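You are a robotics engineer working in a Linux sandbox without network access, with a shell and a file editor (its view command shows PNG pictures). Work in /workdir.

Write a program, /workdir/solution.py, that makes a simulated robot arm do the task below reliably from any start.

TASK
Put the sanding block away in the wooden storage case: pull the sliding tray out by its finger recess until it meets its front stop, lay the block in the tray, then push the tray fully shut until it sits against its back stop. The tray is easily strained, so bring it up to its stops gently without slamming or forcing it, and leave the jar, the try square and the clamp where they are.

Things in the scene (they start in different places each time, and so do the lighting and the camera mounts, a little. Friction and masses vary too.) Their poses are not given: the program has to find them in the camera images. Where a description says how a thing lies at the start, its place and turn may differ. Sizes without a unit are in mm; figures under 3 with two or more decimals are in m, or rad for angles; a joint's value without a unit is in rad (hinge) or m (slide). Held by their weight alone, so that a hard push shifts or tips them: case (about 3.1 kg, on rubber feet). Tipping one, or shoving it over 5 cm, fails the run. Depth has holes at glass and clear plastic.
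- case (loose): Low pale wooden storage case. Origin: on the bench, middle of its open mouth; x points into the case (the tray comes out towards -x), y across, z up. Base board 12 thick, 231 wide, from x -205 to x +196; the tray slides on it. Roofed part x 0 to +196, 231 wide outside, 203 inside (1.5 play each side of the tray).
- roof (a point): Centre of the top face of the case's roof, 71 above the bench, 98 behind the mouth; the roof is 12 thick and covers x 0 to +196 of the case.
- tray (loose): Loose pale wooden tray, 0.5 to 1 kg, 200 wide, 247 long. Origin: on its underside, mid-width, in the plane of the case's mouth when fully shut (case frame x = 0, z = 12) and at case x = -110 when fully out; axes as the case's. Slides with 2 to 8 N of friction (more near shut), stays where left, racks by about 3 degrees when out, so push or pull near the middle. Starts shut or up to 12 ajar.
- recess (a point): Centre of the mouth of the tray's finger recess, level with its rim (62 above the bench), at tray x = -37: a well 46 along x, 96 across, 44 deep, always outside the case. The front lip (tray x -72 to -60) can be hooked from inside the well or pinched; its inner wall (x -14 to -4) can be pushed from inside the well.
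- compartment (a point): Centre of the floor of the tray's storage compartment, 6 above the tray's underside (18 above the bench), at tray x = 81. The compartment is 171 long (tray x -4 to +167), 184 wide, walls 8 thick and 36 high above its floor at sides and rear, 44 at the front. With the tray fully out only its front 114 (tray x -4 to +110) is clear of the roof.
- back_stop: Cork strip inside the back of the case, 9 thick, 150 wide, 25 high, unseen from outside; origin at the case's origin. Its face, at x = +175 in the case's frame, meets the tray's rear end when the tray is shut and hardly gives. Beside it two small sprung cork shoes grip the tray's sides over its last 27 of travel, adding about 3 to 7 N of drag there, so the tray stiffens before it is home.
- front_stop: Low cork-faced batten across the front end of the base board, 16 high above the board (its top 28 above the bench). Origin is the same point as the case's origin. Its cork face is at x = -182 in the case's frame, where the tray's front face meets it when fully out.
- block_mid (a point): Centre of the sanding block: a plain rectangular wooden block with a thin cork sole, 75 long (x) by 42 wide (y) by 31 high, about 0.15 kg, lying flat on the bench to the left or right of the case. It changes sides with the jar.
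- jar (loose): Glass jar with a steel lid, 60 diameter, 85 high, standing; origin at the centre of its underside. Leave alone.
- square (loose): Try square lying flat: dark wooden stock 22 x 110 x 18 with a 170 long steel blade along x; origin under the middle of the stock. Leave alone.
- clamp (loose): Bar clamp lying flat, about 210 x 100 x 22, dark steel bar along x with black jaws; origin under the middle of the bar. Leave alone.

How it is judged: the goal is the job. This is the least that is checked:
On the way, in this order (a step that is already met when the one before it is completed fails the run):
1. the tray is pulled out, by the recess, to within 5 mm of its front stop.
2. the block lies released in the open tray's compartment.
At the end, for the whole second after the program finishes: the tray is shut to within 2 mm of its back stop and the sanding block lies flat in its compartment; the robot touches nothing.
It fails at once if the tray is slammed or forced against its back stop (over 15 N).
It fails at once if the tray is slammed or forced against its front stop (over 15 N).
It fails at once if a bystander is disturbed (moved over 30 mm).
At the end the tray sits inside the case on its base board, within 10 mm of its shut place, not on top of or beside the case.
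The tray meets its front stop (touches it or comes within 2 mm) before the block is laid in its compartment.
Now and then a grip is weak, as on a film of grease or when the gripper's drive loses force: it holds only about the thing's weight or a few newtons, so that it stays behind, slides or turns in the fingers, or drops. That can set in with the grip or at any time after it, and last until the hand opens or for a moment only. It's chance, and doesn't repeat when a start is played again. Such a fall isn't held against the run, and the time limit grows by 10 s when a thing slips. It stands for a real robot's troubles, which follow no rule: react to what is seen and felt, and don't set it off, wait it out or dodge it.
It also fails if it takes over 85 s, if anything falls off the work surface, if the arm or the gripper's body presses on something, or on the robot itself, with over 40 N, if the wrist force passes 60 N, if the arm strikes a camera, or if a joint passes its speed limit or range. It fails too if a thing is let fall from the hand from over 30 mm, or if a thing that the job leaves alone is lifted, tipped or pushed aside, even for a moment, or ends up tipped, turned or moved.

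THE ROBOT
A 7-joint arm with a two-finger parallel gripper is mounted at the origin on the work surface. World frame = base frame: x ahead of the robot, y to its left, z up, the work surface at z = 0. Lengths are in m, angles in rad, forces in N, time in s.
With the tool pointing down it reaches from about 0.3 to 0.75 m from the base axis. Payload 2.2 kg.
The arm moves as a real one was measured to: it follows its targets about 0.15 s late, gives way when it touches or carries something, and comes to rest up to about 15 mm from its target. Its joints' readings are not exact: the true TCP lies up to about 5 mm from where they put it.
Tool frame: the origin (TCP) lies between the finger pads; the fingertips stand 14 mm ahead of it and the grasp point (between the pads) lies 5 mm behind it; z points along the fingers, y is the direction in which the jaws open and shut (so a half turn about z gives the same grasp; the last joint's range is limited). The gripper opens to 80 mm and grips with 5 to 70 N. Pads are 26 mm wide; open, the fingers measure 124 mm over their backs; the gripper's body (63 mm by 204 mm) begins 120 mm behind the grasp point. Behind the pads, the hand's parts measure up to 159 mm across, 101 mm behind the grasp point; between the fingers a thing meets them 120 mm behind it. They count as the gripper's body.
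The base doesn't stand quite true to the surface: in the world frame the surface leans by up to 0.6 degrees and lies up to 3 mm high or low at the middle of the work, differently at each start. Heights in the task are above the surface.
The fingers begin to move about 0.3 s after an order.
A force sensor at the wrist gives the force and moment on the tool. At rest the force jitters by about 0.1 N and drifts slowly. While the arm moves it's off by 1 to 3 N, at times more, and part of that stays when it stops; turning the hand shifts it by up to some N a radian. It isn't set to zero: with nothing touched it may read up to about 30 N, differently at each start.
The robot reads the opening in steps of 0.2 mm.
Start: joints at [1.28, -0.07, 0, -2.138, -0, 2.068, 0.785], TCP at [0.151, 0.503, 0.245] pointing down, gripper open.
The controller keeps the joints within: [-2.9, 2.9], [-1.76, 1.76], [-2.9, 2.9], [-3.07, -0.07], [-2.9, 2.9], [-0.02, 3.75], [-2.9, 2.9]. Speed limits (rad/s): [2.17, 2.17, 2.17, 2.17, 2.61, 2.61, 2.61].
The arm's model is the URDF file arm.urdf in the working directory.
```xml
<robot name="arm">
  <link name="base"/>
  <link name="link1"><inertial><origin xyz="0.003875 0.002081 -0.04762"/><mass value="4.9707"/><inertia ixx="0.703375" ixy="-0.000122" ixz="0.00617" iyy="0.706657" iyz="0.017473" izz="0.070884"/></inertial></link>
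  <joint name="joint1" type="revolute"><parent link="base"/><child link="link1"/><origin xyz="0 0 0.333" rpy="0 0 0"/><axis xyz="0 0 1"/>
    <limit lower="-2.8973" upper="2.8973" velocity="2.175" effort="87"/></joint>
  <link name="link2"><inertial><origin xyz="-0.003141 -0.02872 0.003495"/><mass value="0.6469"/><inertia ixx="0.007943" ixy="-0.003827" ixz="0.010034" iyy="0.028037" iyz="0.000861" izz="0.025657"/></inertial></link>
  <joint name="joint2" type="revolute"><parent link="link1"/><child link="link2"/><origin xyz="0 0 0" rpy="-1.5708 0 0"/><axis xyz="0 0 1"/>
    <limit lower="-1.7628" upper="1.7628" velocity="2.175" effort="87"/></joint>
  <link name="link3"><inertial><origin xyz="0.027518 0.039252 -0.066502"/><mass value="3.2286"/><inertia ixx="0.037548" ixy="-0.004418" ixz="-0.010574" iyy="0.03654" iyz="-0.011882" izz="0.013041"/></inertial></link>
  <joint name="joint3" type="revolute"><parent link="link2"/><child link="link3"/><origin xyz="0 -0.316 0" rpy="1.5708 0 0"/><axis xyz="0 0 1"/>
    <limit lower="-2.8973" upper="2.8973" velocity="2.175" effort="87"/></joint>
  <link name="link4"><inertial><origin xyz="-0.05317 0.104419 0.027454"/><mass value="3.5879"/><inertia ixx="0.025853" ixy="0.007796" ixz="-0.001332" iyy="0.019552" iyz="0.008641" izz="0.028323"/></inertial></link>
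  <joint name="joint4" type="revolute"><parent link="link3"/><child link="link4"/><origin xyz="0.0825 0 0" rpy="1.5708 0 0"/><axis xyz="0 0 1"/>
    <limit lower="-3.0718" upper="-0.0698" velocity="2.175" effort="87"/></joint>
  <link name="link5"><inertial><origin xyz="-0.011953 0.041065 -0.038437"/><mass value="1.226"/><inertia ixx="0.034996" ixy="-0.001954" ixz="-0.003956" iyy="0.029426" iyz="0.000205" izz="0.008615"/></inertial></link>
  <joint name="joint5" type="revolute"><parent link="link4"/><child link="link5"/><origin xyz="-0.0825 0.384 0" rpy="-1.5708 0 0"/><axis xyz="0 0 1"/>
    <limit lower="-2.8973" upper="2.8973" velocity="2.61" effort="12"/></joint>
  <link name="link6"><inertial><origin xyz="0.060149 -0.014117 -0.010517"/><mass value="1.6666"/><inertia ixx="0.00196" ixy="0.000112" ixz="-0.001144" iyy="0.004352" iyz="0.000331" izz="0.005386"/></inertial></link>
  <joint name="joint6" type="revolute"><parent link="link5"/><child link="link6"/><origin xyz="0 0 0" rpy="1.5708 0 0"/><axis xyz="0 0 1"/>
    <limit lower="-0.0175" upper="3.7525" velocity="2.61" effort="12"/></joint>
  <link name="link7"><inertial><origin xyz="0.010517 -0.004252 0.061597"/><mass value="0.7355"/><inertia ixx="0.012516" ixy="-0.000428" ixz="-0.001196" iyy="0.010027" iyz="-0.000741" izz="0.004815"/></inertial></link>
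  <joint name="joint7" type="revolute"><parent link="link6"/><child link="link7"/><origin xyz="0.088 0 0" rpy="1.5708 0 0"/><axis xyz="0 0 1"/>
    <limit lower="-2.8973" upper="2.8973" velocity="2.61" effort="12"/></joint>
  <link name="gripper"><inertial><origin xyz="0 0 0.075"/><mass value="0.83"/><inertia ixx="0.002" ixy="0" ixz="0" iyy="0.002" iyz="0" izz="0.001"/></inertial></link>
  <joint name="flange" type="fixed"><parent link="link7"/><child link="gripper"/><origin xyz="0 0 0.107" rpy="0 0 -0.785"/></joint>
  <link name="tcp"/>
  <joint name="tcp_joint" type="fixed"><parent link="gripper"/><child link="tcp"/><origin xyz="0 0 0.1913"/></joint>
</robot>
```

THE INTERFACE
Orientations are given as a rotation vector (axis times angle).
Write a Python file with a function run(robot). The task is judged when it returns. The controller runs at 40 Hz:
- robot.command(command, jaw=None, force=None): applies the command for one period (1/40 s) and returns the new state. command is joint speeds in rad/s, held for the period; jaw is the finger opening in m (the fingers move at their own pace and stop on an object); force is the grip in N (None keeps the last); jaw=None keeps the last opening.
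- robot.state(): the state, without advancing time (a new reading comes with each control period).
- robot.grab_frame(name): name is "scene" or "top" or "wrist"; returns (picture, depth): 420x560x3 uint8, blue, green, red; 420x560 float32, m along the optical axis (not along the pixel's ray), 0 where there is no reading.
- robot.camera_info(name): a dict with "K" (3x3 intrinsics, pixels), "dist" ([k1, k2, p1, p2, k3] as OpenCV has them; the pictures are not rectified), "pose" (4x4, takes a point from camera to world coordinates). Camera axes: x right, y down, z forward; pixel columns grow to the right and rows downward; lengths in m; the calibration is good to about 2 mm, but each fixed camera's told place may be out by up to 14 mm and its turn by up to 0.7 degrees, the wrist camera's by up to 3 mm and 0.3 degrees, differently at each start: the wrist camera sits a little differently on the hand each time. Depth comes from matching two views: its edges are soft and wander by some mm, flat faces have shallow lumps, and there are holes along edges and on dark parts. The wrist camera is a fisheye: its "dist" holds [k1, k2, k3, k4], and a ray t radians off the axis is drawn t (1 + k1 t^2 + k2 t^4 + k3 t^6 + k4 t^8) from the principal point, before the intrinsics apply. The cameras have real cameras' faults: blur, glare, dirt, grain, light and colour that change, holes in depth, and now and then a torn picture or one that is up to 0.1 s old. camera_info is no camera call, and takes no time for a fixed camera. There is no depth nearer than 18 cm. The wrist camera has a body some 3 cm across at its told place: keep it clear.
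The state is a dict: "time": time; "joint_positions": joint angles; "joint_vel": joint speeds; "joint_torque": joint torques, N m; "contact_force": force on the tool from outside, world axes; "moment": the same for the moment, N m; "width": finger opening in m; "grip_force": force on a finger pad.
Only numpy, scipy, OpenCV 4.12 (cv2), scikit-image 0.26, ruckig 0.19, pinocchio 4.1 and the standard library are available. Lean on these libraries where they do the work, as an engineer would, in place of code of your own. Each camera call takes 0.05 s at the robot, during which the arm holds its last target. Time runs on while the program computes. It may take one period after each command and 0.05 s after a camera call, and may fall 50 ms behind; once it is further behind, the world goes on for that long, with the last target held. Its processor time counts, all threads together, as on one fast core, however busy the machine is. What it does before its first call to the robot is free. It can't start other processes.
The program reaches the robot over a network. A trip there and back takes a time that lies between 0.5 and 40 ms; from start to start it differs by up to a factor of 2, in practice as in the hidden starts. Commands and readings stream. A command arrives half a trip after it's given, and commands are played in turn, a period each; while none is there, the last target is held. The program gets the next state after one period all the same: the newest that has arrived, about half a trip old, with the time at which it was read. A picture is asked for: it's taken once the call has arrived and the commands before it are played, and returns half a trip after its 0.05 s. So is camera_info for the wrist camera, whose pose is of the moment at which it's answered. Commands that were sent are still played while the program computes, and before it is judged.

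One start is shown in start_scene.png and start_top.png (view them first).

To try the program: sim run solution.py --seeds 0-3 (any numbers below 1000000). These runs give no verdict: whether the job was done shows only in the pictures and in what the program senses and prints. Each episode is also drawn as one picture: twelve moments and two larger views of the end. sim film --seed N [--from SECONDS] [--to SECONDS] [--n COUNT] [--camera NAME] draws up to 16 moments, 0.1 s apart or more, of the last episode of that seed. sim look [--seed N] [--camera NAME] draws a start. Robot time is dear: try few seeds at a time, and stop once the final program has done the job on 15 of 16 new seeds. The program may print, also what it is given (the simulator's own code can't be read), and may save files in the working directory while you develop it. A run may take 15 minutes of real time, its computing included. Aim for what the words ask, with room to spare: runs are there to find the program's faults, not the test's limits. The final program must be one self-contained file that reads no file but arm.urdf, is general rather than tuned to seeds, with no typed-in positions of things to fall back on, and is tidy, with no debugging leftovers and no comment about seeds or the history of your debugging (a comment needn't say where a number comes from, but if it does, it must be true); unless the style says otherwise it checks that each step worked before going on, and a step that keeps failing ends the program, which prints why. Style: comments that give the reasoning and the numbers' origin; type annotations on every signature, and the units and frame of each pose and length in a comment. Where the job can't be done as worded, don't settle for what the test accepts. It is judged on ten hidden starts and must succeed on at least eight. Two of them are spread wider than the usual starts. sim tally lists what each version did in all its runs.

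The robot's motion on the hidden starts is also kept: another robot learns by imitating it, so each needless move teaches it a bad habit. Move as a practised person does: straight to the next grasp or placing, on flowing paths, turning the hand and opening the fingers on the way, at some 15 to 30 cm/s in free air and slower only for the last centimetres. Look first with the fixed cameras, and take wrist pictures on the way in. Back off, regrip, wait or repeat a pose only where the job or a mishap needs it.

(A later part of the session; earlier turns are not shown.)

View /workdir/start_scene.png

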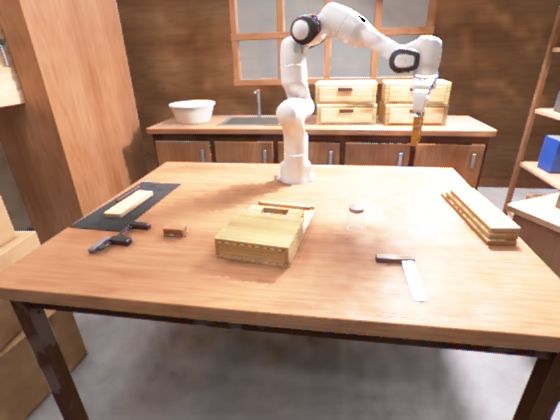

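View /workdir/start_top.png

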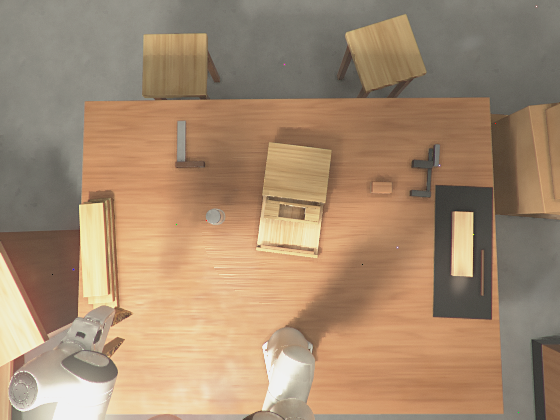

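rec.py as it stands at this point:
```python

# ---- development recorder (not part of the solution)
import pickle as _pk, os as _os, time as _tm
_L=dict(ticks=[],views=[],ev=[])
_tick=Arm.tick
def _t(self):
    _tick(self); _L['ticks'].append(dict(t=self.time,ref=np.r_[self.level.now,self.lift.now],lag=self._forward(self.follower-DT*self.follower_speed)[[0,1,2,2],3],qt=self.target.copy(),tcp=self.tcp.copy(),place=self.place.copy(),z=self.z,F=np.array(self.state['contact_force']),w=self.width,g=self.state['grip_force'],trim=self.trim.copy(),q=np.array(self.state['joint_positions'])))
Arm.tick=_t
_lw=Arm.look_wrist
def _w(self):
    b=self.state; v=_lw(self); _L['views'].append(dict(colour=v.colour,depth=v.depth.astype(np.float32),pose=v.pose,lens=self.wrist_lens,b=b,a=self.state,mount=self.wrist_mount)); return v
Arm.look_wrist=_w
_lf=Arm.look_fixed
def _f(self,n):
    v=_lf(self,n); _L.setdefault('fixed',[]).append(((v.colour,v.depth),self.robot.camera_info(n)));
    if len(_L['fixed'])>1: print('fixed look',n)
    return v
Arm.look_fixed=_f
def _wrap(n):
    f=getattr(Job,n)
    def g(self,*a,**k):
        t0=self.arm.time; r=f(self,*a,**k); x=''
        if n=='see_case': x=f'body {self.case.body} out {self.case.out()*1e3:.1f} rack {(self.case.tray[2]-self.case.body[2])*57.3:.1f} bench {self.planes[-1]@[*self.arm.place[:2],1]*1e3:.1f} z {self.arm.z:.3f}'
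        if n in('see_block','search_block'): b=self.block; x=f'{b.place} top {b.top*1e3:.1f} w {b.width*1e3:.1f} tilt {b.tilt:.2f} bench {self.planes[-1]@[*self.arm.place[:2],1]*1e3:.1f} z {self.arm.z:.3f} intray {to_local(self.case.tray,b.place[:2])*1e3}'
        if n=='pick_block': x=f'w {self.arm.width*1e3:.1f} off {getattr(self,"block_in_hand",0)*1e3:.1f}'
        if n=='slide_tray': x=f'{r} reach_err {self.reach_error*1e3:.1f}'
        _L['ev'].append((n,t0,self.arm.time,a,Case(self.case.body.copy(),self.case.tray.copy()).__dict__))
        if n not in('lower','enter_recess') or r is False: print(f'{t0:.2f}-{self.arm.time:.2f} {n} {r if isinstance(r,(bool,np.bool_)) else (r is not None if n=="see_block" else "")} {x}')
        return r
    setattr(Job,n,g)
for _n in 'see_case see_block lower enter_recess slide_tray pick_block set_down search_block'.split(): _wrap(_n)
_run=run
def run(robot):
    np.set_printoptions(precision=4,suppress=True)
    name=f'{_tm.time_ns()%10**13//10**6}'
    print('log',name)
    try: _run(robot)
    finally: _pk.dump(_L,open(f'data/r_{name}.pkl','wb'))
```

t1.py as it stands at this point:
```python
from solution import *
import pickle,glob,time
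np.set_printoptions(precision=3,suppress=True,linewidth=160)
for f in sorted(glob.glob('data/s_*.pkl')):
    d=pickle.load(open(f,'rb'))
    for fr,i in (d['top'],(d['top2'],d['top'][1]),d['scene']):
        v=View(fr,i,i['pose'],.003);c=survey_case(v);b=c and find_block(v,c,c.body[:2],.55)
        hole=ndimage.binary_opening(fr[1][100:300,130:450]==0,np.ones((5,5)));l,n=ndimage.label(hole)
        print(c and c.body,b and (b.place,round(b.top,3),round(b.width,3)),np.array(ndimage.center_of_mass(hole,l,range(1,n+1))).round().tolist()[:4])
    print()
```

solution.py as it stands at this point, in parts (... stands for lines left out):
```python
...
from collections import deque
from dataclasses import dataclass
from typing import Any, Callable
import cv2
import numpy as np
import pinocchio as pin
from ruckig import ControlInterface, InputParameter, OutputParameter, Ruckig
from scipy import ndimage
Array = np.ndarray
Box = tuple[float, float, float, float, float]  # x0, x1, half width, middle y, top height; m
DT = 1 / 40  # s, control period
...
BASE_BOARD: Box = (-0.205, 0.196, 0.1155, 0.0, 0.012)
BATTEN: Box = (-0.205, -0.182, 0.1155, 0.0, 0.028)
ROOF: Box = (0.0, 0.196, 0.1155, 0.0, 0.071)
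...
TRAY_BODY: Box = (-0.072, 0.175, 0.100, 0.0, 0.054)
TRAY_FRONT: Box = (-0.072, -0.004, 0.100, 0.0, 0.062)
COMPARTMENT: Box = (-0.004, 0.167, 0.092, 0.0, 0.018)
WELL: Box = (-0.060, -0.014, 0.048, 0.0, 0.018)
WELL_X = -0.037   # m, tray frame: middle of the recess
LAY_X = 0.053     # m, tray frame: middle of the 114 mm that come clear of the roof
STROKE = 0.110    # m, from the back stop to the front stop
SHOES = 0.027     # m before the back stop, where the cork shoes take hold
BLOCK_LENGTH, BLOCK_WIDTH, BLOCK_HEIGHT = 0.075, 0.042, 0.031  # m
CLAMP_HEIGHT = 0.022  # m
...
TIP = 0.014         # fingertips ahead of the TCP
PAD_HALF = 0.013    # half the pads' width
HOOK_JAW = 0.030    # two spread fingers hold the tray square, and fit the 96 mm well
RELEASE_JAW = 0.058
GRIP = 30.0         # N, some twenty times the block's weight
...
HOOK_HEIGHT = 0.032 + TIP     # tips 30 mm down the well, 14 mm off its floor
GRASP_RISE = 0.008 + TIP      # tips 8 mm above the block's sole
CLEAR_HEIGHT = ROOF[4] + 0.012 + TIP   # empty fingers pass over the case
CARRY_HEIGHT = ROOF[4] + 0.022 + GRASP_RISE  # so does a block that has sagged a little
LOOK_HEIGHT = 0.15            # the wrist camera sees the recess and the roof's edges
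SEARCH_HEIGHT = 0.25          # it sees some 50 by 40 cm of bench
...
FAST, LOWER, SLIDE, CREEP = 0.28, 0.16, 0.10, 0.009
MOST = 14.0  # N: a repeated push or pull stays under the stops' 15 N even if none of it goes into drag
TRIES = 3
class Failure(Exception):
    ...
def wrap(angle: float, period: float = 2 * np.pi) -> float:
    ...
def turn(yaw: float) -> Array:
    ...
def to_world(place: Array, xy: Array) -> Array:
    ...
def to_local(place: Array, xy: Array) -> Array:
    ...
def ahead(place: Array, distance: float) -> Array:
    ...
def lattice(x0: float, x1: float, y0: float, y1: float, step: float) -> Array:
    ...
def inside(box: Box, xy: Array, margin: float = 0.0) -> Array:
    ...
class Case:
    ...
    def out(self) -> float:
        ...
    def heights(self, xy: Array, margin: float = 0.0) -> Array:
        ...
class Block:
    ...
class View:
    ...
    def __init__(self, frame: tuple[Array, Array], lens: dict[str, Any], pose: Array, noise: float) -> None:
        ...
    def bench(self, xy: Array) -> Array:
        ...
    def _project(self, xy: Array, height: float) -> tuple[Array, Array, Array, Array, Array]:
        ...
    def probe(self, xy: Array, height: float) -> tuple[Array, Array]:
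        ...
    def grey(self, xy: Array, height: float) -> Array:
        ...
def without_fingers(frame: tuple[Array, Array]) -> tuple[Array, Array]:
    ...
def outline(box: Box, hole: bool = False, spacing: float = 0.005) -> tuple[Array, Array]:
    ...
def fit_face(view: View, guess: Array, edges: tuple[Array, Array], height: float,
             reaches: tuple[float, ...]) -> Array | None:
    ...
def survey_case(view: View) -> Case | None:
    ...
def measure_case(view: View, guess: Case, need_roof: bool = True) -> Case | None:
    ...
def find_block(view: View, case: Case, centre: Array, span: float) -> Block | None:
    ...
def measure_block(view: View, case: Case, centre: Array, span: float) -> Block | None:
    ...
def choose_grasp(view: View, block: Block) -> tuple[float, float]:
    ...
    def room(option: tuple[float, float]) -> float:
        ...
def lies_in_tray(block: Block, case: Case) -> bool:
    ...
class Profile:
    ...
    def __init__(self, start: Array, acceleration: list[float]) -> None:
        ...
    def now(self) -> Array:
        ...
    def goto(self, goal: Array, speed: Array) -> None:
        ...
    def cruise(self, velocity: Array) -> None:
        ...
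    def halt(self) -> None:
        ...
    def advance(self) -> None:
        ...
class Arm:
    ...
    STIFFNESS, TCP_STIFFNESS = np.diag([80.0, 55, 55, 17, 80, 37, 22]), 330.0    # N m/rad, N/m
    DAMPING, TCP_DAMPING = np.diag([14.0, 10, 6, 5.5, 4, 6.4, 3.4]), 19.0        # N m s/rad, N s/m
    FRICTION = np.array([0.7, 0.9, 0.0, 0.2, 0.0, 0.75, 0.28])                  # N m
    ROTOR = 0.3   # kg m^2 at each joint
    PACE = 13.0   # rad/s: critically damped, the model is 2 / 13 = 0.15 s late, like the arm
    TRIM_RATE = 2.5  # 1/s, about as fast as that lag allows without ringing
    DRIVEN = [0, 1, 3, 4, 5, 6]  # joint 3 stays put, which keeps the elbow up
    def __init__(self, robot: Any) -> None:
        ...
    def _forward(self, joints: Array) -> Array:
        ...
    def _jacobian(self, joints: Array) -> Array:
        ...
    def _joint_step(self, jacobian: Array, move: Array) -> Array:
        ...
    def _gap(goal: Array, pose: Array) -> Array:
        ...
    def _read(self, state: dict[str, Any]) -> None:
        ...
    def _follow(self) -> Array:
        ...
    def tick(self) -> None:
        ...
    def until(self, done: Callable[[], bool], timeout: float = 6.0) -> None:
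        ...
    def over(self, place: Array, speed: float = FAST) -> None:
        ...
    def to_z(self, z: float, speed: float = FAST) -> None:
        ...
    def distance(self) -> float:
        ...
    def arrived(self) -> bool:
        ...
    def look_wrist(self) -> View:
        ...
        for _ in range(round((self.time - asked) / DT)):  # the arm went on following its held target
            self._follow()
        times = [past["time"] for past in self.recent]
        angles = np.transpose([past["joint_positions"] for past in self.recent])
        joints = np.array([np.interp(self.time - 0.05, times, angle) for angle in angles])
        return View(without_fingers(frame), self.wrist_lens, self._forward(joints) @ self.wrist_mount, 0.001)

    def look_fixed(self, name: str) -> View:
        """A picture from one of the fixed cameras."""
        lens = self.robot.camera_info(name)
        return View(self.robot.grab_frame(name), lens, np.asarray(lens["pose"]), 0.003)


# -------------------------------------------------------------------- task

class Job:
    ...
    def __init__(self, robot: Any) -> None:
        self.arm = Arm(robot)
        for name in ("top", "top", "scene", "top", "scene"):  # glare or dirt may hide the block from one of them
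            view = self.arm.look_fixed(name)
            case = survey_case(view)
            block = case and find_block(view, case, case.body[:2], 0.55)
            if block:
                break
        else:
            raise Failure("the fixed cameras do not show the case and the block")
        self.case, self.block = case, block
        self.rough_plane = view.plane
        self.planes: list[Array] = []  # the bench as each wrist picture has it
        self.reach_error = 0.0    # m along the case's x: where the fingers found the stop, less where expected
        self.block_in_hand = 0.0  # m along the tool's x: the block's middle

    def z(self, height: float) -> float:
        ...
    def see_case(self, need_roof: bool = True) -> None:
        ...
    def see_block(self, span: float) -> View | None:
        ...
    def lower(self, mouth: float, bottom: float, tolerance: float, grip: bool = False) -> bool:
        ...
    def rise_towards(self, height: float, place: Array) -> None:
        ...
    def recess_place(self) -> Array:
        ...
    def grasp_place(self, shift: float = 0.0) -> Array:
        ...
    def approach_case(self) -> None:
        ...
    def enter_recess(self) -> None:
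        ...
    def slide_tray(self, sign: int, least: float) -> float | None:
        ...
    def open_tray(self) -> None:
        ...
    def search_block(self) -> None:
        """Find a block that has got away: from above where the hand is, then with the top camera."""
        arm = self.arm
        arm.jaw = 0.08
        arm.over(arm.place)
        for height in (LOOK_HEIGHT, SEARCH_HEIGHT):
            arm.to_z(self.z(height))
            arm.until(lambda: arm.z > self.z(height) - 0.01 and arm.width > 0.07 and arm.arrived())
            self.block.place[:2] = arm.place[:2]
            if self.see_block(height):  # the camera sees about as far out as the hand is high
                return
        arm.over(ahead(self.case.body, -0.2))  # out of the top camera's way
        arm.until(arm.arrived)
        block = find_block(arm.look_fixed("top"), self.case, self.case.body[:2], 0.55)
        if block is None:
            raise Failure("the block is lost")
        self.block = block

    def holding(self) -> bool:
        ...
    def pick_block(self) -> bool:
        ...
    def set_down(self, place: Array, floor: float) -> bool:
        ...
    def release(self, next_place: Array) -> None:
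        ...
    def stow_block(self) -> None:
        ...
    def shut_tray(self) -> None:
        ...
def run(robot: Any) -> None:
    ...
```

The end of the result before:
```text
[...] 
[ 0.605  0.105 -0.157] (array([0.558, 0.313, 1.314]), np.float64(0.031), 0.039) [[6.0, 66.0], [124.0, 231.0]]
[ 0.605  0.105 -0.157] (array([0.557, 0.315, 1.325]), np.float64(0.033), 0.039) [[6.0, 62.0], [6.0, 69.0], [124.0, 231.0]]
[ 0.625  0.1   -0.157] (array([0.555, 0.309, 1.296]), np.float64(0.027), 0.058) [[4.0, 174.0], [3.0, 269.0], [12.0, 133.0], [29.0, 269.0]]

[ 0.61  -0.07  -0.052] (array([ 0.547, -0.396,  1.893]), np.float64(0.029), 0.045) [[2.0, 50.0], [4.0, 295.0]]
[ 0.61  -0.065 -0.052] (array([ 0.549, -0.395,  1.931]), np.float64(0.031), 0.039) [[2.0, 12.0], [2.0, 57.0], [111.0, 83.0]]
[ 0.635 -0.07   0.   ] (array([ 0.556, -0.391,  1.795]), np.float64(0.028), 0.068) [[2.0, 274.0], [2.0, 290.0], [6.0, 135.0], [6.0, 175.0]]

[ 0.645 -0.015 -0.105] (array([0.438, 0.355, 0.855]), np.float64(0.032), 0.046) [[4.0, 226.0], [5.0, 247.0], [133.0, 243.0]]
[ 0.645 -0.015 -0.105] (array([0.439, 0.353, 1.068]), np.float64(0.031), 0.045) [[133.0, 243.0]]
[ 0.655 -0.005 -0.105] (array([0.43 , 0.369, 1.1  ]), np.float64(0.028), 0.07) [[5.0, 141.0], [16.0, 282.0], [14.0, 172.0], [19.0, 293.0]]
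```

```bash
cd /workdir; python3 - <<'E'
s=open('solution.py').read()
def rep(a,b):
    global s
    assert s.count(a)==1,(s.count(a),a)
    s=s.replace(a,b)
rep('''    def look_fixed(self, name: str) -> View:
        """A picture from one of the fixed cameras."""
        lens = self.robot.camera_info(name)
        return View(self.robot.grab_frame(name), lens''','''    def look_top(self) -> View:
        """A picture from the fixed camera above the bench."""
        lens = self.robot.camera_info("top")
        return View(self.robot.grab_frame("top"), lens''')
rep('''        for name in ("top", "top", "scene", "top", "scene"):  # glare or dirt may hide the block from one of them
            view = self.arm.look_fixed(name)''','''        for _ in range(2 * TRIES):  # a hole in the depth may hide the block for one picture
            view = self.arm.look_top()''')
rep("the fixed cameras do not show the case","the top camera does not show the case")
rep('arm.look_fixed("top")',"arm.look_top()")
rep("            if block:\n","            if block and abs(block.top - BLOCK_HEIGHT) < 0.008:\n")
open('solution.py','w').write(s)
r=open('rec.py').read()
r=r.replace("look_fixed","look_top").replace("def _f(self,n):","def _f(self,n='top'):").replace("_lf(self,n)","_lf(self)")
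open('rec.py','w').write(r)
E
cat > t3.py <<'E'
from solution import *
import pickle,glob,time
np.set_printoptions(precision=3,suppress=True,linewidth=160)
S=[]
for f in sorted(glob.glob('data/s_*.pkl')):
    d=pickle.load(open(f,'rb'));S+=[d['top'],(d['top2'],d['top'][1])]
for f in sorted(glob.glob('data/r_*.pkl')): S+=pickle.load(open(f,'rb')).get('fixed',[])[:1]
for fr,i in S:
    v=View(fr,i,i['pose'],.003);c=survey_case(v);b=find_block(v,c,c.body[:2],.55)
    r,cc=v._project(b.place[None,:2],.031)[:2];dp=fr[1].copy();dp[r[0]-14:r[0]+14,cc[0]-14:cc[0]+14]=0
    b2=find_block(View((fr[0],dp),i,i['pose'],.003),c,c.body[:2],.55)
    print(c.body,b.place,round(b.width,3),'hidden ->',b2)
E
python3 t3.py; cat solution.py rec.py > dev.py; sim run dev.py --seeds 10-15
```

```text
[ 0.52  -0.005  0.052] [ 0.415 -0.284  1.847] 0.04 hidden -> Block(place=array([0.026, 0.057, 2.359]), top=np.float64(0.03491809557865968), width=0.01730380766093731, tilt=np.float64(1.3509102464665241))
[0.52 0.   0.  ] [ 0.413 -0.284  1.578] 0.044 hidden -> None
[ 0.57   0.07  -0.157] [ 0.58  -0.264  2.034] 0.041 hidden -> None
[ 0.57   0.07  -0.157] [ 0.583 -0.263  2.194] 0.04 hidden -> None
[0.525 0.08  0.157] [0.382 0.333 2.42 ] 0.043 hidden -> None
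[0.525 0.075 0.209] [0.381 0.334 2.475] 0.04 hidden -> None
[ 0.635 -0.055 -0.052] [ 0.53  -0.475  0.962] 0.046 hidden -> None
[ 0.635 -0.055 -0.052] [ 0.527 -0.475  0.989] 0.046 hidden -> None
[ 0.64  -0.035 -0.105] [ 0.554 -0.325  0.654] 0.053 hidden -> None
[ 0.64  -0.035 -0.105] [ 0.557 -0.321  0.611] 0.05 hidden -> None
[ 0.605  0.105 -0.157] [0.558 0.313 1.314] 0.039 hidden -> None
[ 0.605  0.105 -0.157] [0.557 0.315 1.325] 0.039 hidden -> None
[ 0.61  -0.07  -0.052] [ 0.547 -0.396  1.893] 0.045 hidden -> None
[ 0.61  -0.065 -0.052] [ 0.549 -0.395  1.931] 0.039 hidden -> None
[ 0.645 -0.015 -0.105] [0.438 0.355 0.855] 0.046 hidden -> None
[ 0.645 -0.015 -0.105] [0.439 0.353 1.068] 0.045 hidden -> None
seed 10: ran (24.72 s, 0.09 s of it while the program computed)
  peaks (forces smoothed over 0.04 s; joint_speed as a share of its limit): {'wrist_N': 7.91, 'joint_speed': 0.32}
  printed:
    log 1791923
    3.27-3.32 see_case  body [ 0.5839 -0.0942 -0.117 ] out 6.7 rack -0.1 bench 2.8 z 0.155
    4.24-7.94 slide_tray  5.311675578912266 reach_err 1.6
    8.57-8.62 see_case  body [ 0.5839 -0.0942 -0.117 ] out 110.3 rack 0.4 bench 3.2 z 0.118
    10.37-10.43 see_block True [0.5102 0.2838 0.6282] top 31.0 w 42.0 tilt 0.00 bench 3.5 z 0.126 intray [ -4.6746 365.2225]
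    8.62-12.00 pick_block True w 40.5 off -0.1
    12.00-15.45 set_down True 
    16.57-16.62 see_block True [ 0.5264 -0.0861  3.04  ] top 49.3 w 40.0 tilt 0.01 bench 2.7 z 0.103 intray [52.1782 -0.632 ]
    17.75-22.60 slide_tray  7.023581761487713 reach_err 2.0
    23.38-23.43 see_case  body [ 0.5836 -0.094  -0.1214] out 0.0 rack 0.3 bench 2.7 z 0.120
    done: the block is in the tray and the tray is shut
seed 11: ran (24.59 s, 0.11 s of it while the program computed)
  peaks (forces smoothed over 0.04 s; joint_speed as a share of its limit): {'wrist_N': 8.98, 'joint_speed': 0.33}
  printed:
    log 1791634
    2.91-2.96 see_case  body [ 0.5305 -0.0093 -0.1667] out 10.7 rack -0.1 bench -1.1 z 0.151
    4.16-7.71 slide_tray  5.589734578721756 reach_err 2.9
    8.33-8.38 see_case  body [ 0.5305 -0.0093 -0.1667] out 109.6 rack 0.1 bench -1.8 z 0.113
    10.23-10.29 see_block True [0.4263 0.4133 2.9527] top 31.0 w 41.0 tilt 0.01 bench -3.3 z 0.126 intray [-62.684  398.5398]
    8.38-11.57 pick_block True w 40.5 off 1.3
    11.57-15.29 set_down True 
    16.42-16.47 see_block True [ 0.4746 -0.0018  3.0152] top 49.4 w 40.7 tilt 0.01 bench -1.3 z 0.099 intray [53.2899 -2.976 ]
    17.62-22.47 slide_tray  9.517220989433499 reach_err 3.2
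    23.24-23.29 see_case  body [ 0.5302 -0.0098 -0.1668] out -0.3 rack -0.5 bench -1.0 z 0.117
    done: the block is in the tray and the tray is shut
seed 12: ran (25.37 s, 0.14 s of it while the program computed)
  peaks (forces smoothed over 0.04 s; joint_speed as a share of its limit): {'wrist_N': 12.27, 'joint_speed': 0.31}
  printed:
    log 1791841
    3.02-3.08 see_case  body [ 0.5579 -0.0345 -0.1099] out 7.9 rack 0.3 bench 7.5 z 0.152
    3.90-7.83 slide_tray  6.660855241643006 reach_err -1.0
    8.45-8.50 see_case  body [ 0.5579 -0.0345 -0.1099] out 109.9 rack 0.3 bench 6.3 z 0.122
    10.57-10.62 see_block True [0.4091 0.443  1.1901] top 31.0 w 40.7 tilt 0.01 bench 4.7 z 0.135 intray [-88.1235 457.7214]
    8.50-11.90 pick_block True w 40.5 off 1.6
    11.90-15.68 set_down True 
    16.80-16.85 see_block True [ 0.5008 -0.0287  3.0544] top 49.1 w 41.6 tilt 0.00 bench 6.9 z 0.108 intray [52.5084 -1.7514]
    17.98-23.18 slide_tray  9.635854576768564 reach_err 0.7
    23.95-24.00 see_case  body [ 0.5578 -0.035  -0.1082] out -0.3 rack 0.1 bench 7.3 z 0.126
    done: the block is in the tray and the tray is shut
seed 13: ran (25.41 s, 0.16 s of it while the program computed)
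  peaks (forces smoothed over 0.04 s; joint_speed as a share of its limit): {'wrist_N': 11.58, 'joint_speed': 0.45}
  printed:
    log 1791663
    3.23-3.28 see_case  body [ 0.6203 -0.0632 -0.0765] out 11.3 rack 0.1 bench 4.1 z 0.155
    4.48-8.46 slide_tray  6.42930592419166 reach_err -0.4
    9.08-9.13 see_case  body [ 0.6203 -0.0632 -0.0765] out 110.6 rack 0.1 bench 4.3 z 0.119
    10.93-10.98 see_block True [0.5627 0.3294 1.8837] top 30.9 w 40.4 tilt 0.02 bench 5.5 z 0.132 intray [ 23.9878 385.9199]
    9.13-12.26 pick_block True w 40.5 off 0.7
    12.26-15.86 set_down True 
    16.98-17.03 see_block True [ 0.5606 -0.0616  3.0963] top 49.4 w 40.4 tilt 0.02 bench 4.0 z 0.104 intray [50.9088 -4.1807]
    18.16-23.23 slide_tray  8.890198663994662 reach_err 0.2
    24.01-24.06 see_case  body [ 0.6198 -0.0628 -0.0772] out 0.5 rack 0.2 bench 4.0 z 0.121
    done: the block is in the tray and the tray is shut
seed 14: ran (24.07 s, 0.09 s of it while the program computed)
  peaks (forces smoothed over 0.04 s; joint_speed as a share of its limit): {'wrist_N': 8.54, 'joint_speed': 0.32}
  printed:
    log 1824875
    2.82-2.87 see_case  body [0.5804 0.0583 0.1677] out 5.3 rack -0.1 bench 3.8 z 0.155
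    3.82-7.54 slide_tray  4.810285767575625 reach_err 1.4
    8.17-8.22 see_case  body [0.5804 0.0583 0.1677] out 109.8 rack 0.3 bench 3.0 z 0.118
    9.77-9.82 see_block True [0.4384 0.3517 0.7075] top 30.9 w 41.6 tilt 0.01 bench 2.2 z 0.131 intray [ 20.42   311.7523]
    8.22-11.42 pick_block True w 40.5 off -0.3
    11.42-14.64 set_down True 
    15.77-15.82 see_block True [0.5241 0.0474 0.143 ] top 49.3 w 40.4 tilt 0.01 bench 3.5 z 0.104 intray [52.4999 -2.7954]
    16.99-21.94 slide_tray  8.161942672581178 reach_err 1.5
    22.72-22.77 see_case  body [0.5799 0.0582 0.1652] out -0.2 rack 0.6 bench 3.7 z 0.121
    done: the block is in the tray and the tray is shut
seed 15: ran (23.73 s, 0.1 s of it while the program computed)
  peaks (forces smoothed over 0.04 s; joint_speed as a share of its limit): {'wrist_N': 8.9, 'joint_speed': 0.47}
  printed:
    log 1824522
    2.77-2.83 see_case  body [ 0.5966  0.0805 -0.1608] out 6.0 rack 0.0 bench 4.8 z 0.155
    3.77-7.58 slide_tray  6.412093116489474 reach_err 0.2
    8.20-8.25 see_case  body [ 0.5966  0.0805 -0.1608] out 109.6 rack 0.1 bench 4.1 z 0.119
    9.80-9.86 see_block True [0.4266 0.3074 1.5952] top 30.9 w 40.5 tilt 0.00 bench 6.0 z 0.112 intray [-94.193 196.061]
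    8.25-11.21 pick_block True w 40.5 off -0.3
    11.21-14.38 set_down True 
    15.51-15.56 see_block True [0.5401 0.0904 2.9854] top 49.1 w 40.4 tilt 0.00 bench 4.4 z 0.105 intray [52.295  -0.2602]
    16.68-21.61 slide_tray  8.542912544961311 reach_err 0.9
    22.38-22.43 see_case  body [ 0.5966  0.0807 -0.1608] out -0.4 rack 0.1 bench 4.5 z 0.122
    done: the block is in the tray and the tray is shut
seed 10 drawn, picture: /workdir/pics/film_21_10.png
seed 11 drawn, picture: /workdir/pics/film_21_11.png
seed 12 drawn, picture: /workdir/pics/film_21_12.png
seed 13 drawn, picture: /workdir/pics/film_21_13.png
seed 14 drawn, picture: /workdir/pics/film_21_14.png
seed 15 drawn, picture: /workdir/pics/film_21_15.png
6 run
```

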